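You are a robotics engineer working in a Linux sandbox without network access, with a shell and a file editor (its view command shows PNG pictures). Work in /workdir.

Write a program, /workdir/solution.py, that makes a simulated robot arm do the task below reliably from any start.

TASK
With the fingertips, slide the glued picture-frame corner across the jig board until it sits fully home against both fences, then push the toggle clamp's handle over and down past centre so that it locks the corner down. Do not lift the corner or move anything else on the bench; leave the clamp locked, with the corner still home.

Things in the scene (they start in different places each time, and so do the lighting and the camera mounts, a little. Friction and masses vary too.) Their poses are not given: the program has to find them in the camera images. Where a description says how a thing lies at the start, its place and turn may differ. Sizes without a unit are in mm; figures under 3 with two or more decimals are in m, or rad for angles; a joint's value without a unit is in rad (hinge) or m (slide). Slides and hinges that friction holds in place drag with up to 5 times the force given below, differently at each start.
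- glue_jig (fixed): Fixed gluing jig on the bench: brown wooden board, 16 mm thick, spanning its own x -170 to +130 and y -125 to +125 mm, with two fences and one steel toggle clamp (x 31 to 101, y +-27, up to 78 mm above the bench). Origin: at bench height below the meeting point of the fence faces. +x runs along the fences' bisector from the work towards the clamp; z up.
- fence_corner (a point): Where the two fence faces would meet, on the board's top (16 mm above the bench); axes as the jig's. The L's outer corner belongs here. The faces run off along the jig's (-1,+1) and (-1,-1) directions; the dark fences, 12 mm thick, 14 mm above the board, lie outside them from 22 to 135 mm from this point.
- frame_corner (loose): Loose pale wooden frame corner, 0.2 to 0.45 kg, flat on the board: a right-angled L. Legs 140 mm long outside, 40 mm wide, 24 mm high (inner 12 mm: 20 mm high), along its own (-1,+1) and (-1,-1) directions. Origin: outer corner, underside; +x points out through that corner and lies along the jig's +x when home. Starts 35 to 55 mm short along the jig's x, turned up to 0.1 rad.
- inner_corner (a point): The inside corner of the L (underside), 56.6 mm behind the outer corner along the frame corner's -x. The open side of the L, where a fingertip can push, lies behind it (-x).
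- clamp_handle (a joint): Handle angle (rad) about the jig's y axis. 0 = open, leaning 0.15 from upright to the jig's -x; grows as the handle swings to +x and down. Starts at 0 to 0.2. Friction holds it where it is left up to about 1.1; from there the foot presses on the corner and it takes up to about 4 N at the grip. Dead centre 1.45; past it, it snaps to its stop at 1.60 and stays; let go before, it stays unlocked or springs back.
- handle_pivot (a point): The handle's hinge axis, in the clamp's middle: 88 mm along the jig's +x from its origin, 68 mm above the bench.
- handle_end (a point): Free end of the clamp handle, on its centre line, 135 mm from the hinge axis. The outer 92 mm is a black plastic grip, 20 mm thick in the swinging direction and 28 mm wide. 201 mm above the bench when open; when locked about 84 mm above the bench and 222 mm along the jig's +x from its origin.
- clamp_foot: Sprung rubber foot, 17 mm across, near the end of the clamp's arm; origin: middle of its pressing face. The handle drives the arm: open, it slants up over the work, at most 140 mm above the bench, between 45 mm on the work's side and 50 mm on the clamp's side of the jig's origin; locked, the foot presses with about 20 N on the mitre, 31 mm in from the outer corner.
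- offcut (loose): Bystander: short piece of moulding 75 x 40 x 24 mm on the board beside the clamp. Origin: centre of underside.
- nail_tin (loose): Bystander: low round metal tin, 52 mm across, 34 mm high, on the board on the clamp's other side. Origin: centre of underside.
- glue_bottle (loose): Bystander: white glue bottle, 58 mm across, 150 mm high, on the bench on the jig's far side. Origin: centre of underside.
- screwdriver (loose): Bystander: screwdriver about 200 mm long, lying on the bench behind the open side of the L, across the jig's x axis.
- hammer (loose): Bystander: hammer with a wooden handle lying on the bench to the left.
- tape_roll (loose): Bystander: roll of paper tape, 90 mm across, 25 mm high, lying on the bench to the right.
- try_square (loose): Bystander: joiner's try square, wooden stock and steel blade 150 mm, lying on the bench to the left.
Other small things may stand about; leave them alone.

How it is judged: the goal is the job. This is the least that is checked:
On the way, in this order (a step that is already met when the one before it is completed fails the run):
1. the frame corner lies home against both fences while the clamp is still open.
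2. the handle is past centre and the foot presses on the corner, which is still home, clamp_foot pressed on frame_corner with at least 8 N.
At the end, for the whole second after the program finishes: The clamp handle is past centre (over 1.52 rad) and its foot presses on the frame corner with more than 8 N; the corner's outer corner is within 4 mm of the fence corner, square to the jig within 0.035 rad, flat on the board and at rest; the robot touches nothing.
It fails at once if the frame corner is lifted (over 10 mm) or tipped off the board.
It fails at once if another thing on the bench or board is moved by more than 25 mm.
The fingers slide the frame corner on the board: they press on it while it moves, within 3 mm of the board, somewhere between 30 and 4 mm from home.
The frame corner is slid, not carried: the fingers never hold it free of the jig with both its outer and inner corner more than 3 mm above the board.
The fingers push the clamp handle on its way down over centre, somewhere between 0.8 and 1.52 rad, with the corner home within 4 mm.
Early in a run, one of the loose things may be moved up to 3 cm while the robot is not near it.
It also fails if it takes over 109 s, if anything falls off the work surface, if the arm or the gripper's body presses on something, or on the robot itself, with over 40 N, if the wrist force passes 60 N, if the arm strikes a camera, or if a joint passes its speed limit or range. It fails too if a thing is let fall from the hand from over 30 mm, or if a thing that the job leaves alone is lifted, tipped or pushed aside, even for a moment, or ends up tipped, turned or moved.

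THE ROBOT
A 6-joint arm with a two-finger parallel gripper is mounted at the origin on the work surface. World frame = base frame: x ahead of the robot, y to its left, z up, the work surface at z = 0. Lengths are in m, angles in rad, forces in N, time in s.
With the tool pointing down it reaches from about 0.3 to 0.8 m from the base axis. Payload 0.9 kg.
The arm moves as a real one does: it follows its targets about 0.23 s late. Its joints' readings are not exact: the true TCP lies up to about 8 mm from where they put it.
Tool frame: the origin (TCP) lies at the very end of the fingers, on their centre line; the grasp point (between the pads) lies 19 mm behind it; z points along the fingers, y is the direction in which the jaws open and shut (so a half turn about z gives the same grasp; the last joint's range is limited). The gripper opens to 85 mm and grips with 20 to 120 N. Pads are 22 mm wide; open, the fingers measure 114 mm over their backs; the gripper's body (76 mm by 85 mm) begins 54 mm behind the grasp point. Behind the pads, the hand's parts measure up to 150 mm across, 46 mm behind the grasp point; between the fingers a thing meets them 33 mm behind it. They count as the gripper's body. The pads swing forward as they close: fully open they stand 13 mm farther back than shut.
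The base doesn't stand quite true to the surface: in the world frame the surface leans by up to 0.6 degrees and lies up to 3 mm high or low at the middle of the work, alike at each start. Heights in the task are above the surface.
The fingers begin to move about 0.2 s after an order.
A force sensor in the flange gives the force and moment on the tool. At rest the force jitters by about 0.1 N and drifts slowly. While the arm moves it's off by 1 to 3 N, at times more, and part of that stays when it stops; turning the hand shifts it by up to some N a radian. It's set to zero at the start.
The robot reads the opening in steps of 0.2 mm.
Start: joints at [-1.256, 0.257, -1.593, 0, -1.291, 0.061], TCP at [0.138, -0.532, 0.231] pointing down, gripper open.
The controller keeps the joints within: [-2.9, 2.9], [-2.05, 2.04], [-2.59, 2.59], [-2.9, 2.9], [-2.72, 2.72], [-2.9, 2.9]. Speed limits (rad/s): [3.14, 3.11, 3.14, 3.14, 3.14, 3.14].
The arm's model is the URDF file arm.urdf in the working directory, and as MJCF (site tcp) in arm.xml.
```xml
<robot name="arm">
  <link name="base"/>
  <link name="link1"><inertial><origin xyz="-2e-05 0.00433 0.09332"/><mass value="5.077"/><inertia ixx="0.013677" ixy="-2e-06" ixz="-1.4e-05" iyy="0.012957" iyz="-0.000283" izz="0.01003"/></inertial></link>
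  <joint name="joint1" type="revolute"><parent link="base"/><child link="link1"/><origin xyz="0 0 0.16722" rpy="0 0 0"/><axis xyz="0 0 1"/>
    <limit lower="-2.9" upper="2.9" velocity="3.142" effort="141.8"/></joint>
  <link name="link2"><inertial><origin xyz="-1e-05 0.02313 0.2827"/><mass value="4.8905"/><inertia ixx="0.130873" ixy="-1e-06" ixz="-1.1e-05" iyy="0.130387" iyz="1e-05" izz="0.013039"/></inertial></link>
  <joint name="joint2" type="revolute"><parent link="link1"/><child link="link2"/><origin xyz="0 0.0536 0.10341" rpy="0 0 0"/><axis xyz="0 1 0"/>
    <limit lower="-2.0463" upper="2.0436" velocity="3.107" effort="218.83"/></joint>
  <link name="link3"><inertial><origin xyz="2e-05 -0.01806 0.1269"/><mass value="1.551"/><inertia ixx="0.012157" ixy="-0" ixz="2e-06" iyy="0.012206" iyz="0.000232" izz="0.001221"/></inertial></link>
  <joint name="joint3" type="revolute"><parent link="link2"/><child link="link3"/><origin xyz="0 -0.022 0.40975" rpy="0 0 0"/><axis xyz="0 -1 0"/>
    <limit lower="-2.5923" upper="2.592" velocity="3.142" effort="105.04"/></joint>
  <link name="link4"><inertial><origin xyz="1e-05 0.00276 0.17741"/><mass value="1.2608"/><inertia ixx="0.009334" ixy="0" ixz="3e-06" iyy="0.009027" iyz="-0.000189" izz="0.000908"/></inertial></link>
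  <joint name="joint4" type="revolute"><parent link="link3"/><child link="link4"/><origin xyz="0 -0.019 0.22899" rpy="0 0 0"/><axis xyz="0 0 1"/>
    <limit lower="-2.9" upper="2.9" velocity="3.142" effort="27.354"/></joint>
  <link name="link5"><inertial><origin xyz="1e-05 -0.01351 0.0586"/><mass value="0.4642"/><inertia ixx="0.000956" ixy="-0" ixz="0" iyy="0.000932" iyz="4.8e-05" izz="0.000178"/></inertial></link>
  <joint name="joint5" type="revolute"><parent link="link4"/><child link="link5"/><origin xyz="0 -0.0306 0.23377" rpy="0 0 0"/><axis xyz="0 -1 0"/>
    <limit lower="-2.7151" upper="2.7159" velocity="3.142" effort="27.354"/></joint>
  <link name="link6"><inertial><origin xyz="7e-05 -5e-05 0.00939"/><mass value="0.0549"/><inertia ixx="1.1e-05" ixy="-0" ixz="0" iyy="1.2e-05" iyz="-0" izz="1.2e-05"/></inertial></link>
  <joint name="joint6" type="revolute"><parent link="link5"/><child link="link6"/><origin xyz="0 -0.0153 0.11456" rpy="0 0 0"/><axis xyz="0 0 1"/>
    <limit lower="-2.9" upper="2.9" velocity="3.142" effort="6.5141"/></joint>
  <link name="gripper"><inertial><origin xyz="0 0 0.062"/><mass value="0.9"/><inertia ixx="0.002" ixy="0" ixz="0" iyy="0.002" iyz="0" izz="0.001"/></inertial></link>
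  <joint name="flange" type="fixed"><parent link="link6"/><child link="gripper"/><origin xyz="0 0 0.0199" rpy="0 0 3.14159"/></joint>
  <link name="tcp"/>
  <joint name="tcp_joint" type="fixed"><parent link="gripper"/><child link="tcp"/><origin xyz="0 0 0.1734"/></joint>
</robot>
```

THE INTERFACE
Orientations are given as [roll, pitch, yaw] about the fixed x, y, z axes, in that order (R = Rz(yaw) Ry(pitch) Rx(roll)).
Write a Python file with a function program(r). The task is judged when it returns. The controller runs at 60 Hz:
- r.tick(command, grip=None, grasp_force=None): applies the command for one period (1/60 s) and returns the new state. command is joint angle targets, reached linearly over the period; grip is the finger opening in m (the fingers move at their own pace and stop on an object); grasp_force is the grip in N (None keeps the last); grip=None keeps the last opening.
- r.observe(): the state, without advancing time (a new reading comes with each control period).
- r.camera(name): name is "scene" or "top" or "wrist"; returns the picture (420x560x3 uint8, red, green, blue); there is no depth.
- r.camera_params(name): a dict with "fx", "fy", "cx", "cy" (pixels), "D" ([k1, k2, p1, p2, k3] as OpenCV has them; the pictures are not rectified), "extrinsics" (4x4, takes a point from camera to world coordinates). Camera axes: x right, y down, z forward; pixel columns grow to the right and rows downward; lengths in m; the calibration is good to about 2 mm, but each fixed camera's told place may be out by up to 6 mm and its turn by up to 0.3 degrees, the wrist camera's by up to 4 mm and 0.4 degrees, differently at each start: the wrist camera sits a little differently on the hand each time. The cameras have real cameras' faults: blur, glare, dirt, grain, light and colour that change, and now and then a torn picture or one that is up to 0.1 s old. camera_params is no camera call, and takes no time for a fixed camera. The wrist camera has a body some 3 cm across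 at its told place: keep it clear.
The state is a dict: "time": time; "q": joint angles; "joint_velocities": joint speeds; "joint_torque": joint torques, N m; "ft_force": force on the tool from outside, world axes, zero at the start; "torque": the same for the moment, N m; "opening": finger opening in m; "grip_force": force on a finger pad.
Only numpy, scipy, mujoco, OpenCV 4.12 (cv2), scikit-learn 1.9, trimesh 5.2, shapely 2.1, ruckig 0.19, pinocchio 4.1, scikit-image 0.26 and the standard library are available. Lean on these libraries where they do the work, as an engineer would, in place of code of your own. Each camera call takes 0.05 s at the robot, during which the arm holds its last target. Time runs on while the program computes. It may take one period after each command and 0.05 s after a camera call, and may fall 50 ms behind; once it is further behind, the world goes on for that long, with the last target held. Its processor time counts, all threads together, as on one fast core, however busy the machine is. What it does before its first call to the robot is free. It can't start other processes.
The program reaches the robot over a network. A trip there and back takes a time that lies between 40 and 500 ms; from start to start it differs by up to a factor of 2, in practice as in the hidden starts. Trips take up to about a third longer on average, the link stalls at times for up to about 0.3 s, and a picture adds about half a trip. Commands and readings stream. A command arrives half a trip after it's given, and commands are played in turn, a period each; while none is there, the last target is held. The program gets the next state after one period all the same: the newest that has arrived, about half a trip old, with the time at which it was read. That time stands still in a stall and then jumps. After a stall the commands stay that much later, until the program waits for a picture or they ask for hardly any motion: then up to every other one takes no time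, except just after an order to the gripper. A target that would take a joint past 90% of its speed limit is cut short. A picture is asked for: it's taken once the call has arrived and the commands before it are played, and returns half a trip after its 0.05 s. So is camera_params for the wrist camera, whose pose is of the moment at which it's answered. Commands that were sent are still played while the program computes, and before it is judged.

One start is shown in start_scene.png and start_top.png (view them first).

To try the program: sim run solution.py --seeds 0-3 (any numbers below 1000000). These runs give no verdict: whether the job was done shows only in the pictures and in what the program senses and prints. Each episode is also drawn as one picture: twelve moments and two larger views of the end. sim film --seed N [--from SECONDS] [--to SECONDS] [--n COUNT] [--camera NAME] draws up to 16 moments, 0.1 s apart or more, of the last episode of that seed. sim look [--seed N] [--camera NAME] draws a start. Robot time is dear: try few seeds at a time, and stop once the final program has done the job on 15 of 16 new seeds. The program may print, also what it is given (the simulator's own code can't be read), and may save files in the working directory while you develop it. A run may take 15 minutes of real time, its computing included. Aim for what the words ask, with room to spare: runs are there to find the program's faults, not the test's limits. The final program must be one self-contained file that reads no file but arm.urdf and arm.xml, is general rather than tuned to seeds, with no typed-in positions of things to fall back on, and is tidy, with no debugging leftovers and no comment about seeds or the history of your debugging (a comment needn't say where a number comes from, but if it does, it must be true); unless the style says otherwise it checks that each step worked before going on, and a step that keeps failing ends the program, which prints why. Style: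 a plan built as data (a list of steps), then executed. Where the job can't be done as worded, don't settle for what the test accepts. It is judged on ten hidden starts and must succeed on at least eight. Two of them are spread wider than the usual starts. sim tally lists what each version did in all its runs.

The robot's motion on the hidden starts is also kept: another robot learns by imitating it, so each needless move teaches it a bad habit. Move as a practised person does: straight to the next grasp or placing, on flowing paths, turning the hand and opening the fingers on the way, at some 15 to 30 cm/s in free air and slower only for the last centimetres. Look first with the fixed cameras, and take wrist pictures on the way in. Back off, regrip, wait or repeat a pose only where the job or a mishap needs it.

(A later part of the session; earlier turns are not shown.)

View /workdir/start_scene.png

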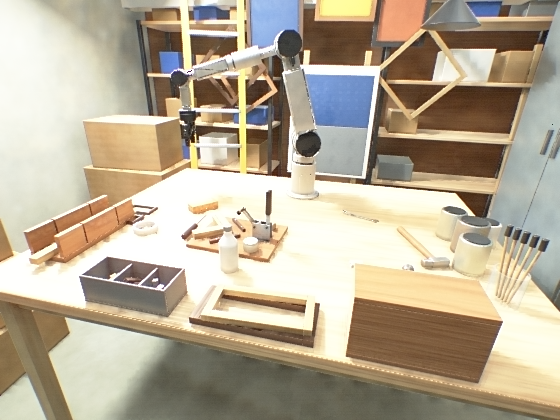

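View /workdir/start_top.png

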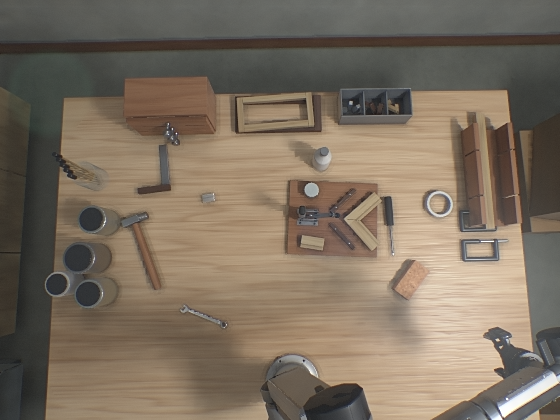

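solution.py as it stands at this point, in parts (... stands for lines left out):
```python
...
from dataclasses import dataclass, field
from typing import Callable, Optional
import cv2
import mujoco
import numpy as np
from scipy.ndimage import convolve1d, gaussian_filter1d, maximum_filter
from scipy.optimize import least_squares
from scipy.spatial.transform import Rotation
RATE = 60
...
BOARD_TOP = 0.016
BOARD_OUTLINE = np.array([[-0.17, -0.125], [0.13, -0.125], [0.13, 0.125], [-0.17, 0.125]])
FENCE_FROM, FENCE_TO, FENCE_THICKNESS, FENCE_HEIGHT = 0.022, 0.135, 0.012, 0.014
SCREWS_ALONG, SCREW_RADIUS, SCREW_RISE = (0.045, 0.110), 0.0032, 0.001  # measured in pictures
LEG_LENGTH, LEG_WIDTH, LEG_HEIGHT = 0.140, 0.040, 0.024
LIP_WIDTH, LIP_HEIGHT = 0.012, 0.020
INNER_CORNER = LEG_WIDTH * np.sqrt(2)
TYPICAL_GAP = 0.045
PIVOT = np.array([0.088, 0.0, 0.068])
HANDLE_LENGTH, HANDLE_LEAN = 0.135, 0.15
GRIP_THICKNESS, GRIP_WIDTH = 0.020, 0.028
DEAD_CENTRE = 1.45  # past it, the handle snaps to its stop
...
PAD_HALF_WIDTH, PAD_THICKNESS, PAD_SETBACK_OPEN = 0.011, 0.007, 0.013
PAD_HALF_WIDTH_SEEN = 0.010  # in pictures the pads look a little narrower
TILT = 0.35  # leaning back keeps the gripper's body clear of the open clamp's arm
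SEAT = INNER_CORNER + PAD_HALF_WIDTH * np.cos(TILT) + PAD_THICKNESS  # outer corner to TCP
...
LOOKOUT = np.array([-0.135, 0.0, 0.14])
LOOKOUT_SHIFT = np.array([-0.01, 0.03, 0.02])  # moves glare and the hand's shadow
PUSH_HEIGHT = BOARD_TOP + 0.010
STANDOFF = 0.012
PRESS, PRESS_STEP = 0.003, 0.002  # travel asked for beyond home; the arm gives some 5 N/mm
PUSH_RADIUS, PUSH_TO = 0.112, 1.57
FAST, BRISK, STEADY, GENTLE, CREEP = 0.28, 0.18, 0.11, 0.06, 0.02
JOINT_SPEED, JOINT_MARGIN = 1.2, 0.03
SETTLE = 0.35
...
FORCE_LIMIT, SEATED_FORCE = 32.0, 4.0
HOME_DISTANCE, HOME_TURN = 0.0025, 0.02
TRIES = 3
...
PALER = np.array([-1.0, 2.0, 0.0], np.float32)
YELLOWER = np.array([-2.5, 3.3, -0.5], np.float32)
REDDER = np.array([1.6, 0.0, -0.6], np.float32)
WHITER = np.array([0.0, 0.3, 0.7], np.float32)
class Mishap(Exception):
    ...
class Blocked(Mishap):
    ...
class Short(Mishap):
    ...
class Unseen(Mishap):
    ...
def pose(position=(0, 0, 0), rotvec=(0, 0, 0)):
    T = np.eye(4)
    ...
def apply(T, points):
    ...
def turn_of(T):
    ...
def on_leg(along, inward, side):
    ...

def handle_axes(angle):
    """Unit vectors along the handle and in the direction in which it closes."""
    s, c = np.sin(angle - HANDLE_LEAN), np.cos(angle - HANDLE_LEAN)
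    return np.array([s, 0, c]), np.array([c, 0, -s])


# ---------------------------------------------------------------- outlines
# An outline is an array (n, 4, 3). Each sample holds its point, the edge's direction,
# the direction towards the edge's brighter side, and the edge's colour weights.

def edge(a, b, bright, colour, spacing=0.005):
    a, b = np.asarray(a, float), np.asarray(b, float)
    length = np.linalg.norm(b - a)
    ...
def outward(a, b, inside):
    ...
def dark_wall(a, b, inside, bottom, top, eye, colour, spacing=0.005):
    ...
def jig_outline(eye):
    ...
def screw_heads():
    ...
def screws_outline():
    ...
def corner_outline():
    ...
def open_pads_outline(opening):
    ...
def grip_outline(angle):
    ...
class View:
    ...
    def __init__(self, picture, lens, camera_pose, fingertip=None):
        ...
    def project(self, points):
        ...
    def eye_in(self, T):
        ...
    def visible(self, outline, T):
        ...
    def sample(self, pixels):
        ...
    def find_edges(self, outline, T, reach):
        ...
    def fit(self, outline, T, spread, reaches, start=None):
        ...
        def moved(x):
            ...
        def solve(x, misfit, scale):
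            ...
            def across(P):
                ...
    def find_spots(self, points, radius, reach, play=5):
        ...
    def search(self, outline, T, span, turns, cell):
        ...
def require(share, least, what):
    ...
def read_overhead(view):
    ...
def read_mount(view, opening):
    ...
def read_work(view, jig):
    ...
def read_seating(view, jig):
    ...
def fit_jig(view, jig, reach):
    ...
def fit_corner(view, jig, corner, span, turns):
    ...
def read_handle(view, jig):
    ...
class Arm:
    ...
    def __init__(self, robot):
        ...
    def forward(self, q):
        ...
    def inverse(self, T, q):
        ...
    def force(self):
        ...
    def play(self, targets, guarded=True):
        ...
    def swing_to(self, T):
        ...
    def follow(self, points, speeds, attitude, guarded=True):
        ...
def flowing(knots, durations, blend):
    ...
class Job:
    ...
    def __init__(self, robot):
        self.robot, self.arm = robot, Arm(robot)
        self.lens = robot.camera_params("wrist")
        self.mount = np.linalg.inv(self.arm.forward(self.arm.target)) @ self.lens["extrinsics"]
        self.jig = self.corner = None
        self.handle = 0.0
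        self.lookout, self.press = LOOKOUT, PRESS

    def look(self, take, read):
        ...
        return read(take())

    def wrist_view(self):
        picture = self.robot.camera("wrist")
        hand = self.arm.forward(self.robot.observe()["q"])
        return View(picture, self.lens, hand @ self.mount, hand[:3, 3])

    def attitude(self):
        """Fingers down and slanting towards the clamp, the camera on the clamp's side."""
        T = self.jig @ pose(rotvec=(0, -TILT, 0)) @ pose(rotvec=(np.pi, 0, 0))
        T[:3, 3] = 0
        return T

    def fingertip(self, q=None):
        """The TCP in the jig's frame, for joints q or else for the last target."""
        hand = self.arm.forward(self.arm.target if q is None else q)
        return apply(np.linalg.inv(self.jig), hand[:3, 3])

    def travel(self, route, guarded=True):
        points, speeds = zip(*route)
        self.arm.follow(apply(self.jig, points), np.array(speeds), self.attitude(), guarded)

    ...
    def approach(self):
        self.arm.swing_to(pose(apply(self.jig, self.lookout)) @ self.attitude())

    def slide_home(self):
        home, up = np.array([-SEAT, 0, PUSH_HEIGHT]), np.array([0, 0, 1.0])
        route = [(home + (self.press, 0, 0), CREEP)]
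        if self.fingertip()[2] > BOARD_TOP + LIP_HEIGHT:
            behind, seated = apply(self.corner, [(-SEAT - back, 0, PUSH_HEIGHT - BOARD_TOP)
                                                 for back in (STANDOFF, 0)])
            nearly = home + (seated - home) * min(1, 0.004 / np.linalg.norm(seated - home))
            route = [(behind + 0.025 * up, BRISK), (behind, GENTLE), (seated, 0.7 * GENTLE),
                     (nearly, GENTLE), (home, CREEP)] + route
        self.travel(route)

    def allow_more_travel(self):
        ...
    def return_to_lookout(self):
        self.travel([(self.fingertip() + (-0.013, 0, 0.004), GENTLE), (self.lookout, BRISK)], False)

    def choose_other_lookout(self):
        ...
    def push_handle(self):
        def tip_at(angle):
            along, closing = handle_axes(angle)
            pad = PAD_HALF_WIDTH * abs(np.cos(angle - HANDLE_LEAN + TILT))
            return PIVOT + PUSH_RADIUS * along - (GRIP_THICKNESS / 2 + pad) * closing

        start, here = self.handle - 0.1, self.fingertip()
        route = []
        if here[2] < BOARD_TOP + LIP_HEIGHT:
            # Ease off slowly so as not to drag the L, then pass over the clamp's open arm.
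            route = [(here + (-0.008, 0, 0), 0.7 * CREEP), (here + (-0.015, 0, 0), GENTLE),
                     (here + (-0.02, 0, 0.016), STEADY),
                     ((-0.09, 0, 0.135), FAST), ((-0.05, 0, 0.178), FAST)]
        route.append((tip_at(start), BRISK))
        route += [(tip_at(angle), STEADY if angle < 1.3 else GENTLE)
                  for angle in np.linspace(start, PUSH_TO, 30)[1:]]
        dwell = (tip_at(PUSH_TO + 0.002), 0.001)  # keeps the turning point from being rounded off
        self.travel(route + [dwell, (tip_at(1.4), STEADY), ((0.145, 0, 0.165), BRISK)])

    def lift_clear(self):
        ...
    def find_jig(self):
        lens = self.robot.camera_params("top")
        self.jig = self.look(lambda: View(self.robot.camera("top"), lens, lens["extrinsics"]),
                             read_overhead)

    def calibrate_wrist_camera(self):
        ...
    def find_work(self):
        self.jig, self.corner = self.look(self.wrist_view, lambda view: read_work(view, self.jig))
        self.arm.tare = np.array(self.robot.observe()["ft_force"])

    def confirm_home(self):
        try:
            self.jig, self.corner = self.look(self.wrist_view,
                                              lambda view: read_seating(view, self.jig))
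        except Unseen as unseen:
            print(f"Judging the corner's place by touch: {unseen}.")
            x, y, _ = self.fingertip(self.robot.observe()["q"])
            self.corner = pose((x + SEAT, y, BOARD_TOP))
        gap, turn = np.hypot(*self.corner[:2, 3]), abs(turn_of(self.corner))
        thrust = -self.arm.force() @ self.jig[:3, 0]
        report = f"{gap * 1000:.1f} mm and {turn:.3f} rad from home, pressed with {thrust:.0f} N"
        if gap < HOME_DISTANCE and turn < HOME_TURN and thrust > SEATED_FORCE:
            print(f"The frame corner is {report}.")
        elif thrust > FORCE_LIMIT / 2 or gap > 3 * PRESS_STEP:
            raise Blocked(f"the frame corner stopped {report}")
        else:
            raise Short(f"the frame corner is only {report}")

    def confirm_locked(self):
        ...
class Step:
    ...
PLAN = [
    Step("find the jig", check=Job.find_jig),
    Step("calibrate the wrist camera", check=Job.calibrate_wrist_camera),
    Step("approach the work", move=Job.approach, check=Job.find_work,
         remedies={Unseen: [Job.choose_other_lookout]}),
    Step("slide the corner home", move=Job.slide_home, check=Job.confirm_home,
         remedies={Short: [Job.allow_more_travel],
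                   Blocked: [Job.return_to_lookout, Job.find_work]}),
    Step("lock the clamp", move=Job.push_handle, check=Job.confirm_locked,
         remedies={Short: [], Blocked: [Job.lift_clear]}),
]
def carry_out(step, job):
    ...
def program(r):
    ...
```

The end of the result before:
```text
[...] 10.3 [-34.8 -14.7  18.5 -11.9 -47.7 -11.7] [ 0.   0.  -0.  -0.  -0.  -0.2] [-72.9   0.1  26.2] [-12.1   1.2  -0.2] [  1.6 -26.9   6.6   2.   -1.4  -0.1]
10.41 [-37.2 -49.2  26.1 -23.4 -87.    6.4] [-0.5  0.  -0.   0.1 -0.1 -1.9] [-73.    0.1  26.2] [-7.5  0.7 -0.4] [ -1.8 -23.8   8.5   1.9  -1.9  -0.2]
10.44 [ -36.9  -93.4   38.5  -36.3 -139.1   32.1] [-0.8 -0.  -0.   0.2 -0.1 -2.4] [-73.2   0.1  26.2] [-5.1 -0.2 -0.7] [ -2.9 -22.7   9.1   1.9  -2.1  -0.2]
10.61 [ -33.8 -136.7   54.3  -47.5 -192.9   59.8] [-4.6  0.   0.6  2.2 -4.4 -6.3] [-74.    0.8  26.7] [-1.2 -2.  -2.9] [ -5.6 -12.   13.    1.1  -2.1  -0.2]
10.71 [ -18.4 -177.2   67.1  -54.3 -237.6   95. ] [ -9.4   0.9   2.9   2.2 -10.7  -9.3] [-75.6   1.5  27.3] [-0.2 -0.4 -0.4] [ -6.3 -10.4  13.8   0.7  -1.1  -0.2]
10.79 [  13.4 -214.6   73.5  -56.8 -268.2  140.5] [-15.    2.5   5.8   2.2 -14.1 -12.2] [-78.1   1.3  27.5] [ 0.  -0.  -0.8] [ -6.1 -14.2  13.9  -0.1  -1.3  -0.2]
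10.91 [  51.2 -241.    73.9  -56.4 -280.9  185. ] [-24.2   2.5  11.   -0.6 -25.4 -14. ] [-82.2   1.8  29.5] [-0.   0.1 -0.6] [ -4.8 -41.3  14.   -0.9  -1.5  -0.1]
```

```bash
cd /workdir; python - <<'E'
s=open('solution.py').read()
def rep(a,b):
    global s
    assert s.count(a)==1,a
    s=s.replace(a,b)
rep("""            # Ease off slowly so as not to drag the L, then pass over the clamp's open arm.
            route = [(here + (-0.008, 0, 0), 0.7 * CREEP), (here + (-0.015, 0, 0), GENTLE),
                     (here + (-0.02, 0, 0.016), STEADY),
""","""            # Ease straight out of the L so as not to drag it, then pass over the clamp's arm.
            route = [(here + (-0.001, 0, 0), CREEP), (here + (-0.005, 0, 0), CREEP),
                     (here + (-0.013, 0, 0), GENTLE), (here + (-0.018, 0, 0.016), STEADY),
""")
rep('''    def fingertip(self, q=None):
        """The TCP in the jig's frame, for joints q or else for the last target."""
        hand = self.arm.forward(self.arm.target if q is None else q)
''','''    def fingertip(self):
        """The TCP in the jig's frame, as the joints' readings put it."""
        hand = self.arm.forward(self.robot.observe()["q"])
''')
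rep('self.fingertip(self.robot.observe()["q"])','self.fingertip()')
rep('''    def attitude(self):
        """Fingers down and slanting towards the clamp, the camera on the clamp's side."""
        T = self.jig @ pose(rotvec=(0, -TILT, 0)) @ pose(rotvec=(np.pi, 0, 0))
        T[:3, 3] = 0
        return T

''','')
rep("# ---------------------------------------------------------------- outlines",'''def hand_attitude(jig):
    """Fingers down and slanting towards the clamp, the camera on the clamp's side."""
    T = jig @ pose(rotvec=(0, -TILT, 0)) @ pose(rotvec=(np.pi, 0, 0))
    T[:3, 3] = 0
    return T


# ---------------------------------------------------------------- outlines''')
s=s.replace("self.attitude()","self.attitude")
rep("self.jig = self.corner = None","self.jig = self.corner = self.attitude = None")
rep("                             read_overhead)\n","                             read_overhead)\n        self.attitude = hand_attitude(self.jig)\n")
rep("        self.arm.tare = np.array","        self.attitude = hand_attitude(self.jig)\n        self.arm.tare = np.array")
open('solution.py','w').write(s)
E
cat solution.py dev/wrap.py dev/after.py > dev/rec3.py; sim run dev/rec3.py --seeds 0,1,6,9
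```

```text
seed 0: ran (18.95 s, 0.41 s of it while the program computed)
  peaks (forces smoothed over 0.04 s; joint_speed as a share of its limit): {'wrist_N': 13.37, 'joint_speed': 0.34}
  printed:
    [jig 0.92] [fingers 1.00] [jig 0.98] [frame corner 1.00] [jig 0.89] [frame corner 0.90] The frame corner is 0.4 mm and 0.002 rad from home, pressed with 12 N.
    [handle 1.00] The clamp is locked, its handle at about 1.60 rad.
    [jig 0.91] [frame corner 0.96] AFTER [0.2 0.4] 0.002
    run_501_114
seed 1: ran (20.74 s, 0.35 s of it while the program computed)
  peaks (forces smoothed over 0.04 s; joint_speed as a share of its limit): {'wrist_N': 8.62, 'joint_speed': 0.25}
  printed:
    [jig 0.91] [fingers 0.98] [jig 0.97] [frame corner 1.00] [jig 0.87] [frame corner 1.00] The frame corner is 0.2 mm and 0.001 rad from home, pressed with 9 N.
    [handle 1.00] The clamp is locked, its handle at about 1.60 rad.
    [jig 0.89] [frame corner 0.96] AFTER [ 0.4 -0. ] -0.0014
    run_575_198
seed 6: ran (19.48 s, 0.45 s of it while the program computed)
  peaks (forces smoothed over 0.04 s; joint_speed as a share of its limit): {'wrist_N': 12.24, 'joint_speed': 0.34}
  printed:
    [jig 0.96] [fingers 1.00] [jig 0.87] [frame corner 1.00] [jig 0.68] [frame corner 0.93] The frame corner is 0.4 mm and 0.002 rad from home, pressed with 12 N.
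    [handle 1.00] The clamp is locked, its handle at about 1.60 rad.
    [jig 0.86] [frame corner 0.98] AFTER [-0.1  0.5] 0.0005
    run_472_146
seed 9: ran (20.31 s, 0.43 s of it while the program computed)
  peaks (forces smoothed over 0.04 s; joint_speed as a share of its limit): {'wrist_N': 12.68, 'joint_speed': 0.36}
  printed:
    [jig 0.92] [fingers 1.00] [jig 1.00] [frame corner 1.00] [jig 0.84] [frame corner 1.00] The frame corner is 0.2 mm and 0.001 rad from home, pressed with 12 N.
    [handle 1.00] The clamp is locked, its handle at about 1.58 rad.
    [jig 0.94] [frame corner 0.97] AFTER [ 0.2 -0. ] 0.0003
    run_487_182
seed 0 drawn, picture: /workdir/pics/film_21_0.png
seed 1 drawn, picture: /workdir/pics/film_21_1.png
seed 6 drawn, picture: /workdir/pics/film_21_6.png
seed 9 drawn, picture: /workdir/pics/film_21_9.png
4 run
```

```bash
cd /workdir; python - <<'E'
s=open('solution.py').read()
a='        self.arm.tare = np.array(self.robot.observe()["ft_force"])\n'
s=s.replace(a,a+'''        x, y = self.corner[:2, 3] * 1000
        print(f"The frame corner lies {-x:.0f} mm short of home and {abs(y):.0f} mm to the side.")
''')
open('solution.py','w').write(s)
E
cat solution.py; awk 'length>100' solution.py
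```

```text
"""Slide a picture-frame corner home in its gluing jig, then lock the toggle clamp.

The overhead camera finds the jig. The wrist camera, calibrated against the open
fingers, then measures the jig and the frame corner relative to the hand. The shut
fingertips do both pushes with one hand attitude. PLAN, at the end, lists the steps.
Units: m, rad, N, s. Routes are given in the jig's frame.
"""
from dataclasses import dataclass, field
from typing import Callable, Optional

import cv2
import mujoco
import numpy as np
from scipy.ndimage import convolve1d, gaussian_filter1d, maximum_filter
from scipy.optimize import least_squares
from scipy.spatial.transform import Rotation

RATE = 60

# The jig and the frame corner.
BOARD_TOP = 0.016
BOARD_OUTLINE = np.array([[-0.17, -0.125], [0.13, -0.125], [0.13, 0.125], [-0.17, 0.125]])
FENCE_FROM, FENCE_TO, FENCE_THICKNESS, FENCE_HEIGHT = 0.022, 0.135, 0.012, 0.014
SCREWS_ALONG, SCREW_RADIUS, SCREW_RISE = (0.045, 0.110), 0.0032, 0.001  # measured in pictures
LEG_LENGTH, LEG_WIDTH, LEG_HEIGHT = 0.140, 0.040, 0.024
LIP_WIDTH, LIP_HEIGHT = 0.012, 0.020
INNER_CORNER = LEG_WIDTH * np.sqrt(2)
TYPICAL_GAP = 0.045
PIVOT = np.array([0.088, 0.0, 0.068])
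HANDLE_LENGTH, HANDLE_LEAN = 0.135, 0.15
GRIP_THICKNESS, GRIP_WIDTH = 0.020, 0.028
DEAD_CENTRE = 1.45  # past it, the handle snaps to its stop

# The hand.
PAD_HALF_WIDTH, PAD_THICKNESS, PAD_SETBACK_OPEN = 0.011, 0.007, 0.013
PAD_HALF_WIDTH_SEEN = 0.010  # in pictures the pads look a little narrower
TILT = 0.35  # leaning back keeps the gripper's body clear of the open clamp's arm
SEAT = INNER_CORNER + PAD_HALF_WIDTH * np.cos(TILT) + PAD_THICKNESS  # outer corner to TCP

# The motion.
LOOKOUT = np.array([-0.135, 0.0, 0.14])
LOOKOUT_SHIFT = np.array([-0.01, 0.03, 0.02])  # moves glare and the hand's shadow
PUSH_HEIGHT = BOARD_TOP + 0.010
STANDOFF = 0.012
PRESS, PRESS_STEP = 0.003, 0.002  # travel asked for beyond home; the arm gives some 5 N/mm
PUSH_RADIUS, PUSH_TO = 0.112, 1.57
FAST, BRISK, STEADY, GENTLE, CREEP = 0.28, 0.18, 0.11, 0.06, 0.02
JOINT_SPEED, JOINT_MARGIN = 1.2, 0.03
SETTLE = 0.35

# The checks.
FORCE_LIMIT, SEATED_FORCE = 32.0, 4.0
HOME_DISTANCE, HOME_TURN = 0.0025, 0.02
TRIES = 3

# Weights on log red, green and blue that bring out each kind of edge.
PALER = np.array([-1.0, 2.0, 0.0], np.float32)
YELLOWER = np.array([-2.5, 3.3, -0.5], np.float32)
REDDER = np.array([1.6, 0.0, -0.6], np.float32)
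WHITER = np.array([0.0, 0.3, 0.7], np.float32)


class Mishap(Exception):
    """A step did not work."""


class Blocked(Mishap):
    """The hand met more resistance than the step should give."""


class Short(Mishap):
    """A push ended before its goal."""


class Unseen(Mishap):
    """A picture did not show what was looked for."""


# ---------------------------------------------------------------- geometry

def pose(position=(0, 0, 0), rotvec=(0, 0, 0)):
    T = np.eye(4)
    T[:3, :3] = cv2.Rodrigues(np.array(rotvec, float))[0]
    T[:3, 3] = position
    return T


def apply(T, points):
    return np.asarray(points) @ T[:3, :3].T + T[:3, 3]


def turn_of(T):
    return np.arctan2(T[1, 0], T[0, 0])


def on_leg(along, inward, side):
    """The xy of a point given along one leg of the L and in from that leg's outer face."""
    return np.array([-(along + inward), side * (along - inward)]) / np.sqrt(2)


def handle_axes(angle):
    """Unit vectors along the handle and in the direction in which it closes."""
    s, c = np.sin(angle - HANDLE_LEAN), np.cos(angle - HANDLE_LEAN)
    return np.array([s, 0, c]), np.array([c, 0, -s])


def hand_attitude(jig):
    """Fingers down and slanting towards the clamp, the camera on the clamp's side."""
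    T = jig @ pose(rotvec=(0, -TILT, 0)) @ pose(rotvec=(np.pi, 0, 0))
    T[:3, 3] = 0
    return T


# ---------------------------------------------------------------- outlines
# An outline is an array (n, 4, 3). Each sample holds its point, the edge's direction,
# the direction towards the edge's brighter side, and the edge's colour weights.

def edge(a, b, bright, colour, spacing=0.005):
    a, b = np.asarray(a, float), np.asarray(b, float)
    length = np.linalg.norm(b - a)
    count = max(2, int(length / spacing))
    return np.array([[a + (b - a) * (i + 1) / (count + 1), (b - a) / length, bright, colour]
                     for i in range(count)])


def outward(a, b, inside):
    """The horizontal unit normal of the side from a to b that points away from `inside`."""
    normal = np.array([b[1] - a[1], a[0] - b[0]]) / np.linalg.norm(b - a)
    return np.r_[normal * np.sign(normal @ (a - inside)), 0]


def dark_wall(a, b, inside, bottom, top, eye, colour, spacing=0.005):
    """The silhouette of an upright face: its bottom edge if the eye sees the face, else its top."""
    out = outward(a, b, inside)
    z = bottom if out[:2] @ (eye[:2] - a) > 0 else top
    return edge([*a, z], [*b, z], out, colour, spacing)


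def jig_outline(eye):
    """The board's rim and the fences' backs; their faces lie in shadow or behind the L."""
    parts = [dark_wall(a, b, np.zeros(2), 0, BOARD_TOP, eye, YELLOWER, spacing=0.008)
             for a, b in zip(BOARD_OUTLINE, np.roll(BOARD_OUTLINE, -1, axis=0))]
    for side in (1, -1):
        a, b = (on_leg(along, -FENCE_THICKNESS, side) for along in (FENCE_FROM, FENCE_TO))
        parts.append(dark_wall(a, b, on_leg(FENCE_TO, 0, side), BOARD_TOP,
                               BOARD_TOP + FENCE_HEIGHT, eye, REDDER))
    return np.concatenate(parts)


def screw_heads():
    return np.array([[*on_leg(along, -FENCE_THICKNESS / 2, side),
                      BOARD_TOP + FENCE_HEIGHT + SCREW_RISE]
                     for side in (1, -1) for along in SCREWS_ALONG])


def screws_outline():
    spokes = [np.array([np.cos(a), np.sin(a), 0]) for a in np.radians(np.arange(0, 360, 30))]
    return np.array([[head + SCREW_RADIUS * spoke, np.cross(spoke, (0, 0, 1)), -spoke, WHITER]
                     for head in screw_heads() for spoke in spokes])


def corner_outline():
    """The rim of the L's pale top; its shaded sides look as dark as the board."""
    parts = []
    for side in (1, -1):
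        inside = on_leg(LEG_LENGTH / 2, LEG_WIDTH / 2, side)
        for a, b, top in [((0, 0), (LEG_LENGTH, 0), LEG_HEIGHT),
                          ((LEG_LENGTH, 0), (LEG_LENGTH, LEG_WIDTH - LIP_WIDTH), LEG_HEIGHT),
                          ((LEG_LENGTH, LEG_WIDTH), (LEG_WIDTH, LEG_WIDTH), LIP_HEIGHT)]:
            a, b = on_leg(*a, side), on_leg(*b, side)
            parts.append(edge([*a, top], [*b, top], -outward(a, b, inside), PALER))
    return np.concatenate(parts)


def open_pads_outline(opening):
    """The ends and rear edges of the fully open pads, in the tool's frame."""
    w, z, parts = PAD_HALF_WIDTH_SEEN, -PAD_SETBACK_OPEN, []
    for side in (1, -1):
        y, between = side * opening / 2, (0, -side, 0)
        parts += [edge((w, y, z), (w, y + side * PAD_THICKNESS, z), (0, 0, 1), REDDER, 0.001),
                  edge((w, y, z), (-w, y, z), between, REDDER, 0.002),
                  edge((-w, y, z), (-w, y, z - 0.028), between, REDDER, 0.002)]
    return np.concatenate(parts)


def grip_outline(angle):
    """The two sides of the handle's black grip, seen from above."""
    along, closing = handle_axes(angle)
    end = PIVOT + HANDLE_LENGTH * along - GRIP_THICKNESS / 4 * closing
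    parts = []
    for side in np.array([(0, 1, 0), (0, -1, 0)]):
        rim = end + side * GRIP_WIDTH / 2
        parts.append(edge(rim - 0.045 * along, rim - 0.01 * along, side, REDDER, 0.002))
    return np.concatenate(parts)


# ---------------------------------------------------------------- vision

class View:
    """A picture with its camera's model. `fingertip` is the TCP, if the hand is in the picture."""

    def __init__(self, picture, lens, camera_pose, fingertip=None):
        self.log = np.log(cv2.GaussianBlur(picture.astype(np.float32), (0, 0), 0.8) + 10)
        self.lens, self.eye = lens, camera_pose[:3, 3]
        self.from_world = np.linalg.inv(camera_pose)
        self.tip = None if fingertip is None else self.project(fingertip)

    def project(self, points):
        p = apply(self.from_world, points)
        x, y = p[..., 0] / p[..., 2], p[..., 1] / p[..., 2]
        k1, k2, p1, p2, k3 = self.lens["D"]
        r2 = np.minimum(x * x + y * y, 1.5)  # the lens model folds over far outside the picture
        gain = 1 + r2 * (k1 + r2 * (k2 + r2 * k3))
        u = x * gain + 2 * p1 * x * y + p2 * (r2 + 2 * x * x)
        v = y * gain + 2 * p2 * x * y + p1 * (r2 + 2 * y * y)
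        return np.stack([self.lens["fx"] * u + self.lens["cx"],
                         self.lens["fy"] * v + self.lens["cy"]], axis=-1)

    def eye_in(self, T):
        return apply(np.linalg.inv(T), self.eye)

    def visible(self, outline, T):
        """The samples that are inside the picture and not behind the hand."""
        u, v = self.project(apply(T, outline[:, 0])).T
        height, width = self.log.shape[:2]
        keep = (u > 4) & (u < width - 5) & (v > 4) & (v < height - 5)
        if self.tip is not None:
            keep &= v < self.tip[1] - 25 + 0.55 * np.maximum(np.abs(u - self.tip[0]) - 25, 0)
        if keep.sum() < 20:
            raise Unseen("it lies outside the picture")
        return outline[keep]

    def sample(self, pixels):
        return cv2.remap(self.log, pixels.astype(np.float32), None, cv2.INTER_LINEAR,
                         borderMode=cv2.BORDER_REPLICATE)

    def find_edges(self, outline, T, reach):
        """Look across each sample for its edge; gives pixels, normals, offsets and a found mask."""
        points = apply(T, outline[:, 0])
        pixels = self.project(points)
        along, bright = (self.project(points + 1e-4 * outline[:, i] @ T[:3, :3].T) - pixels
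                         for i in (1, 2))
        along /= np.linalg.norm(along, axis=1, keepdims=True)
        normals = along[:, ::-1] * [1, -1]
        normals *= np.sign((normals * bright).sum(1, keepdims=True))
        steps = np.arange(-reach - 2, reach + 2.01, 0.25)
        lines = pixels[:, None] + steps[:, None] * normals[:, None]
        colours = np.mean([self.sample(lines + k * along[:, None]) for k in (-1.5, 0, 1.5)], axis=0)
        # Edges lie midway in brightness, not in its logarithm.
        colours = np.exp(colours)
        colours /= colours.mean(axis=1, keepdims=True)
        slope = 4 * gaussian_filter1d(np.einsum("nkc,nc->nk", colours, outline[:, 3]), 2, order=1)
        peaks = (slope > np.roll(slope, 1, 1)) & (slope >= np.roll(slope, -1, 1))
        merit = slope * (peaks & (np.abs(steps) <= reach)) * np.exp(-0.5 * (steps / reach) ** 2)
        return pixels, normals, steps[merit.argmax(1)], merit.max(1) > 0.025

    def fit(self, outline, T, spread, reaches, start=None):
        """Refine a pose on its edges; gives the pose and the share of the samples that agree.

        `spread` is the pose's uncertainty in its own x, y, z, roll, pitch and yaw (0: held).
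        `start` may hold model points and their pixels, to bring the edges within reach.
        """
        spread = np.array(spread)
        free = spread > 0

        def moved(x):
            change = np.zeros(6)
            change[free] = x * spread[free]
            return T @ pose(change[:3], change[3:])

        def solve(x, misfit, scale):
            return least_squares(lambda x: np.r_[misfit(moved(x)), 2 * x], x, loss="soft_l1",
                                 f_scale=scale, max_nfev=8, ftol=1e-3).x

        x = np.zeros(free.sum())
        if start:
            x = solve(x, lambda P: 4 * (self.project(apply(P, start[0])) - start[1]).ravel(), 10)
        outline = self.visible(outline, moved(x))
        for reach in reaches:
            pixels, normals, offsets, found = self.find_edges(outline, moved(x), reach)

            def across(P):
                shift = self.project(apply(P, outline[:, 0])) - pixels
                return ((shift * normals).sum(1) - offsets)[found]

            x = solve(x, across, reach / 5)
        _, _, offsets, found = self.find_edges(outline, moved(x), 3)
        return moved(x), np.mean(found & (np.abs(offsets) < 1.3))

    def find_spots(self, points, radius, reach, play=5):
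        """The pixels of a pattern of small bright discs that lies within `reach` of `points`."""
        size = self.lens["fx"] * radius / apply(self.from_world, points)[:, 2].mean()
        white = self.log @ WHITER
        disc = cv2.getStructuringElement(cv2.MORPH_ELLIPSE, (2 * int(1.5 * size) + 1,) * 2)
        spots = cv2.GaussianBlur(cv2.morphologyEx(white, cv2.MORPH_TOPHAT, disc), (0, 0), size / 2)
        pixels = np.round(self.project(points))
        patches = np.array([cv2.getRectSubPix(spots, (2 * reach + 1,) * 2, tuple(p))
                            for p in pixels])
        agreement = np.log(maximum_filter(patches, (1, 2 * play + 1, 2 * play + 1)) + 0.02).sum(0)
        rows, columns = np.indices(agreement.shape)
        row, column = np.unravel_index(agreement.argmax(), agreement.shape)
        patches *= (np.abs(rows - row) <= play) & (np.abs(columns - column) <= play)
        return pixels + [cv2.minMaxLoc(patch)[3] for patch in patches] - reach

    def search(self, outline, T, span, turns, cell):
        """Match an outline over a plan view, within `span` of pose T and at each of `turns`."""
        height = outline[:, 0, 2].mean()
        half = int(np.linalg.norm(outline[:, 0, :2], axis=1).max() / cell) + 4
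        slack = int(span / cell)
        axis = np.arange(-half - slack, half + slack + 1) * cell
        x, y = np.meshgrid(axis, axis)
        plan = self.sample(self.project(apply(T, np.dstack([x, y, np.full_like(x, height)]))))
        plan = cv2.GaussianBlur(plan @ PALER, (0, 0), 0.6)
        slopes = np.dstack(np.gradient(plan)[::-1])
        slopes /= np.sqrt((slopes ** 2).sum(2, keepdims=True) + 0.02 ** 2)
        eye, best = self.eye_in(T), (-np.inf, None)
        for turn in turns:
            R = pose(rotvec=(0, 0, turn))[:3, :3]
            rays = outline[:, 0] @ R.T - eye
            seen = eye + rays * (height - eye[2]) / rays[:, 2:]
            cells = np.clip(np.round(seen[:, :2] / cell).astype(int) + half, 0, 2 * half)
            template = np.zeros((2 * half + 1, 2 * half + 1, 2), np.float32)
            np.add.at(template, (cells[:, 1], cells[:, 0]), (outline[:, 2] @ R.T)[:, :2])
            _, score, _, at = cv2.minMaxLoc(cv2.matchTemplate(slopes, template, cv2.TM_CCORR))
            if score > best[0]:
                best = score, pose([*(np.array(at) - slack) * cell, 0], (0, 0, turn))
        return T @ best[1]


def require(share, least, what):
    if share < least:
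        raise Unseen(f"{what} not recognised ({share:.0%} of the outline matched)")


def read_overhead(view):
    """The jig's pose, searched for at every turn over the arm's whole working area."""
    area = pose((0.55, 0, 0))
    above = np.array([-TYPICAL_GAP, 0, view.eye[2]])
    corner = corner_outline()
    corner[:, 0] += (-TYPICAL_GAP, 0, BOARD_TOP)
    jig = view.search(np.concatenate([jig_outline(above), corner]), area, 0.36,
                      np.radians(np.arange(0, 360, 5)), 0.006)
    jig, share = view.fit(jig_outline(view.eye_in(jig)), jig, (0.02, 0.02, 0, 0, 0, 0.1), (4, 2))
    require(share, 0.4, "jig")
    return jig


def read_mount(view, opening):
    """Where the hand really is, in the hand frame that the camera's told mount implies."""
    hand, share = view.fit(open_pads_outline(opening), np.eye(4),
                           (0.01, 0.01, 0.01, 0, 0, 0.007), (16, 8, 3))
    require(share, 0.75, "fingers")
    return hand


def read_work(view, jig):
    """The jig's pose, and the frame corner's pose on it, from a rough pose of the jig."""
    jig = fit_jig(view, jig, 32)
    corner = jig @ pose((-TYPICAL_GAP, 0, BOARD_TOP))
    return jig, fit_corner(view, jig, corner, 0.05, np.linspace(-0.4, 0.4, 17))


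def read_seating(view, jig):
    """The same two poses from close by, when the frame corner is expected to be home."""
    jig = fit_jig(view, jig, 14)
    corner = jig @ pose((0, 0, BOARD_TOP))
    return jig, fit_corner(view, jig, corner, 0.02, np.linspace(-0.1, 0.1, 5))


def fit_jig(view, jig, reach):
    screws = screw_heads(), view.find_spots(apply(jig, screw_heads()), SCREW_RADIUS, reach)
    outline = np.concatenate([jig_outline(view.eye_in(jig)), screws_outline()])
    jig, share = view.fit(outline, jig, (0.01, 0.01, 0.01, 0.005, 0.005, 0.03), (4, 3, 2), screws)
    require(share, 0.62, "jig")
    return jig


def fit_corner(view, jig, corner, span, turns):
    outline = corner_outline()
    corner = view.search(view.visible(outline, corner), corner, span, turns, 0.0025)
    corner, share = view.fit(outline, corner, (0.01, 0.01, 0, 0, 0, 0.1), (12, 6, 3, 2))
    require(share, 0.62, "frame corner")
    return np.linalg.inv(jig) @ corner


def read_handle(view, jig):
    """The handle's angle, from how wide its grip looks: the lower it lies, the narrower."""
    readings = []
    for angle in np.arange(0.9, 1.61, 0.02):
        _, _, offsets, found = view.find_edges(grip_outline(angle), jig, 10)
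        excess = offsets.reshape(2, -1).sum(0)
        share = np.mean(found.reshape(2, -1).all(0) & (np.abs(excess) < 3))
        readings.append((np.median(np.abs(excess)) + 5 * (1 - share), share, angle))
    _, share, angle = min(readings)
    require(share, 0.6, "handle")
    return angle


# ---------------------------------------------------------------- the arm

class Arm:
    """Kinematics, and the stream of joint targets. The fingers shut as soon as it moves."""

    def __init__(self, robot):
        self.model = mujoco.MjModel.from_xml_path("arm.xml")
        self.data = mujoco.MjData(self.model)
        self.robot = robot
        self.target = np.array(robot.observe()["q"])
        self.tare = None

    def forward(self, q):
        self.data.qpos[:] = q
        mujoco.mj_kinematics(self.model, self.data)
        T = pose(self.data.site_xpos[0])
        T[:3, :3] = self.data.site_xmat[0].reshape(3, 3)
        return T

    def inverse(self, T, q):
        jacobian = np.zeros((6, 6))
        for _ in range(60):
            now = self.forward(q)
            error = np.r_[T[:3, 3] - now[:3, 3],
                          Rotation.from_matrix(T[:3, :3] @ now[:3, :3].T).as_rotvec()]
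            if np.abs(error).max() < 2e-5:
                q = (q + np.pi) % (2 * np.pi) - np.pi
                if np.all(np.abs(q) < self.model.jnt_range[:, 1] - JOINT_MARGIN):
                    return q
                break
            mujoco.mj_comPos(self.model, self.data)
            mujoco.mj_jacSite(self.model, self.data, jacobian[:3], jacobian[3:], 0)
            step = np.linalg.solve(jacobian, error)
            q = q + step / max(1, np.abs(step).max() / 0.3)
        raise Mishap(f"the arm cannot reach {T[:3, 3].round(3)}")

    def force(self):
        return self.robot.observe()["ft_force"] - self.tare

    def play(self, targets, guarded=True):
        for self.target in targets:
            state = self.robot.tick(self.target, grip=0.0)
            if guarded and np.linalg.norm(state["ft_force"] - self.tare) > FORCE_LIMIT:
                self.play(flowing([self.target, state["q"]], [0.15], 0.15), guarded=False)
                raise Blocked("the hand met something hard")

    def swing_to(self, T):
        """Go to a distant pose in joint space, turning the hand on the way."""
        facing = np.r_[np.arctan2(T[1, 3], T[0, 3]), self.target[1:]]
        goal = self.inverse(T, facing)
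        path = [self.forward(q)[:3, 3] for q in np.linspace(self.target, goal, 10)]
        duration = max(np.linalg.norm(np.diff(path, axis=0), axis=1).sum() / FAST,
                       np.abs(goal - self.target).max() / JOINT_SPEED)
        self.play(flowing([self.target, goal], [duration], 0.7), guarded=False)

    def follow(self, points, speeds, attitude, guarded=True):
        """Take the TCP through world points at the given speeds, rounding the corners."""
        start = self.forward(self.target)
        points = np.vstack([start[:3, 3], points])
        durations = np.linalg.norm(np.diff(points, axis=0), axis=1) / speeds
        askew = Rotation.from_matrix(start[:3, :3] @ attitude[:3, :3].T).as_rotvec()
        fading = np.clip(1 - np.r_[0, np.cumsum(durations)] / 0.6, 0, 1)
        knots = np.c_[points, np.outer(fading, askew)]
        self.play((self.inverse(pose(k[:3], k[3:]) @ attitude, self.target)
                   for k in flowing(knots, durations, 0.4)), guarded)


def flowing(knots, durations, blend):
    """One sample a period along a polyline, smoothed over `blend` s and then held to settle."""
    times = np.r_[0, np.cumsum(durations)]
    clock = np.arange(-blend / 2, times[-1] + blend / 2 + SETTLE, 1 / RATE)
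    samples = np.stack([np.interp(clock, times, column) for column in np.transpose(knots)], axis=1)
    window = np.hanning(2 * int(blend * RATE / 2) + 1)
    return convolve1d(samples, window / window.sum(), axis=0, mode="nearest")


# ---------------------------------------------------------------- the job

class Job:
    """What is known about the scene, and the moves and checks that the plan is made of."""

    def __init__(self, robot):
        self.robot, self.arm = robot, Arm(robot)
        self.lens = robot.camera_params("wrist")
        self.mount = np.linalg.inv(self.arm.forward(self.arm.target)) @ self.lens["extrinsics"]
        self.jig = self.corner = self.attitude = None
        self.handle = 0.0
        self.lookout, self.press = LOOKOUT, PRESS

    def look(self, take, read):
        """Read a picture, taking another if it is spoilt."""
        for _ in range(TRIES - 1):
            try:
                return read(take())
            except Unseen:
                pass
        return read(take())

    def wrist_view(self):
        picture = self.robot.camera("wrist")
        hand = self.arm.forward(self.robot.observe()["q"])
        return View(picture, self.lens, hand @ self.mount, hand[:3, 3])

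    def fingertip(self):
        """The TCP in the jig's frame, as the joints' readings put it."""
        hand = self.arm.forward(self.robot.observe()["q"])
        return apply(np.linalg.inv(self.jig), hand[:3, 3])

    def travel(self, route, guarded=True):
        points, speeds = zip(*route)
        self.arm.follow(apply(self.jig, points), np.array(speeds), self.attitude, guarded)

    # Moves and remedies.

    def approach(self):
        self.arm.swing_to(pose(apply(self.jig, self.lookout)) @ self.attitude)

    def slide_home(self):
        home, up = np.array([-SEAT, 0, PUSH_HEIGHT]), np.array([0, 0, 1.0])
        route = [(home + (self.press, 0, 0), CREEP)]
        if self.fingertip()[2] > BOARD_TOP + LIP_HEIGHT:
            behind, seated = apply(self.corner, [(-SEAT - back, 0, PUSH_HEIGHT - BOARD_TOP)
                                                 for back in (STANDOFF, 0)])
            nearly = home + (seated - home) * min(1, 0.004 / np.linalg.norm(seated - home))
            route = [(behind + 0.025 * up, BRISK), (behind, GENTLE), (seated, 0.7 * GENTLE),
                     (nearly, GENTLE), (home, CREEP)] + route
        self.travel(route)

    def allow_more_travel(self):
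        self.press += PRESS_STEP

    def return_to_lookout(self):
        self.travel([(self.fingertip() + (-0.013, 0, 0.004), GENTLE), (self.lookout, BRISK)], False)

    def choose_other_lookout(self):
        self.lookout = self.lookout + LOOKOUT_SHIFT

    def push_handle(self):
        def tip_at(angle):
            along, closing = handle_axes(angle)
            pad = PAD_HALF_WIDTH * abs(np.cos(angle - HANDLE_LEAN + TILT))
            return PIVOT + PUSH_RADIUS * along - (GRIP_THICKNESS / 2 + pad) * closing

        start, here = self.handle - 0.1, self.fingertip()
        route = []
        if here[2] < BOARD_TOP + LIP_HEIGHT:
            # Ease straight out of the L so as not to drag it, then pass over the clamp's arm.
            route = [(here + (-0.001, 0, 0), CREEP), (here + (-0.005, 0, 0), CREEP),
                     (here + (-0.013, 0, 0), GENTLE), (here + (-0.018, 0, 0.016), STEADY),
                     ((-0.09, 0, 0.135), FAST), ((-0.05, 0, 0.178), FAST)]
        route.append((tip_at(start), BRISK))
        route += [(tip_at(angle), STEADY if angle < 1.3 else GENTLE)
                  for angle in np.linspace(start, PUSH_TO, 30)[1:]]
        dwell = (tip_at(PUSH_TO + 0.002), 0.001)  # keeps the turning point from being rounded off
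        self.travel(route + [dwell, (tip_at(1.4), STEADY), ((0.145, 0, 0.165), BRISK)])

    def lift_clear(self):
        self.travel([(self.fingertip() + (-0.02, 0, 0.03), STEADY)], False)

    # Checks.

    def find_jig(self):
        lens = self.robot.camera_params("top")
        self.jig = self.look(lambda: View(self.robot.camera("top"), lens, lens["extrinsics"]),
                             read_overhead)
        self.attitude = hand_attitude(self.jig)

    def calibrate_wrist_camera(self):
        hand = self.look(lambda: View(self.robot.camera("wrist"), self.lens, self.mount),
                         lambda view: read_mount(view, self.robot.observe()["opening"]))
        self.mount = np.linalg.inv(hand) @ self.mount

    def find_work(self):
        self.jig, self.corner = self.look(self.wrist_view, lambda view: read_work(view, self.jig))
        self.attitude = hand_attitude(self.jig)
        self.arm.tare = np.array(self.robot.observe()["ft_force"])
        x, y = self.corner[:2, 3] * 1000
        print(f"The frame corner lies {-x:.0f} mm short of home and {abs(y):.0f} mm to the side.")

    def confirm_home(self):
        try:
            self.jig, self.corner = self.look(self.wrist_view,
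                                              lambda view: read_seating(view, self.jig))
        except Unseen as unseen:
            print(f"Judging the corner's place by touch: {unseen}.")
            x, y, _ = self.fingertip()
            self.corner = pose((x + SEAT, y, BOARD_TOP))
        gap, turn = np.hypot(*self.corner[:2, 3]), abs(turn_of(self.corner))
        thrust = -self.arm.force() @ self.jig[:3, 0]
        report = f"{gap * 1000:.1f} mm and {turn:.3f} rad from home, pressed with {thrust:.0f} N"
        if gap < HOME_DISTANCE and turn < HOME_TURN and thrust > SEATED_FORCE:
            print(f"The frame corner is {report}.")
        elif thrust > FORCE_LIMIT / 2 or gap > 3 * PRESS_STEP:
            raise Blocked(f"the frame corner stopped {report}")
        else:
            raise Short(f"the frame corner is only {report}")

    def confirm_locked(self):
        self.handle = self.look(self.wrist_view, lambda view: read_handle(view, self.jig))
        if self.handle < DEAD_CENTRE + 0.03:
            raise Short(f"the handle stands at {self.handle:.2f} rad")
        print(f"The clamp is locked, its handle at about {self.handle:.2f} rad.")


@dataclass(frozen=True)
class Step:
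    name: str
    check: Callable
    move: Optional[Callable] = None
    # For each kind of mishap that is worth another try: what to do before that try.
    remedies: dict = field(default_factory=dict)


PLAN = [
    Step("find the jig", check=Job.find_jig),
    Step("calibrate the wrist camera", check=Job.calibrate_wrist_camera),
    Step("approach the work", move=Job.approach, check=Job.find_work,
         remedies={Unseen: [Job.choose_other_lookout]}),
    Step("slide the corner home", move=Job.slide_home, check=Job.confirm_home,
         remedies={Short: [Job.allow_more_travel],
                   Blocked: [Job.return_to_lookout, Job.find_work]}),
    Step("lock the clamp", move=Job.push_handle, check=Job.confirm_locked,
         remedies={Short: [], Blocked: [Job.lift_clear]}),
]


def carry_out(step, job):
    for attempt in range(1, TRIES + 1):
        try:
            if step.move:
                step.move(job)
            step.check(job)
            return
        except Mishap as mishap:
            if type(mishap) not in step.remedies or attempt == TRIES:
                raise
            print(f"Try {attempt} to {step.name} failed: {mishap}.")
            for remedy in step.remedies[type(mishap)]:
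                remedy(job)


def program(r):
    job = Job(r)
    for step in PLAN:
        try:
            carry_out(step, job)
        except Mishap as mishap:
            print(f"Stopped: could not {step.name}: {mishap}.")
            return
```

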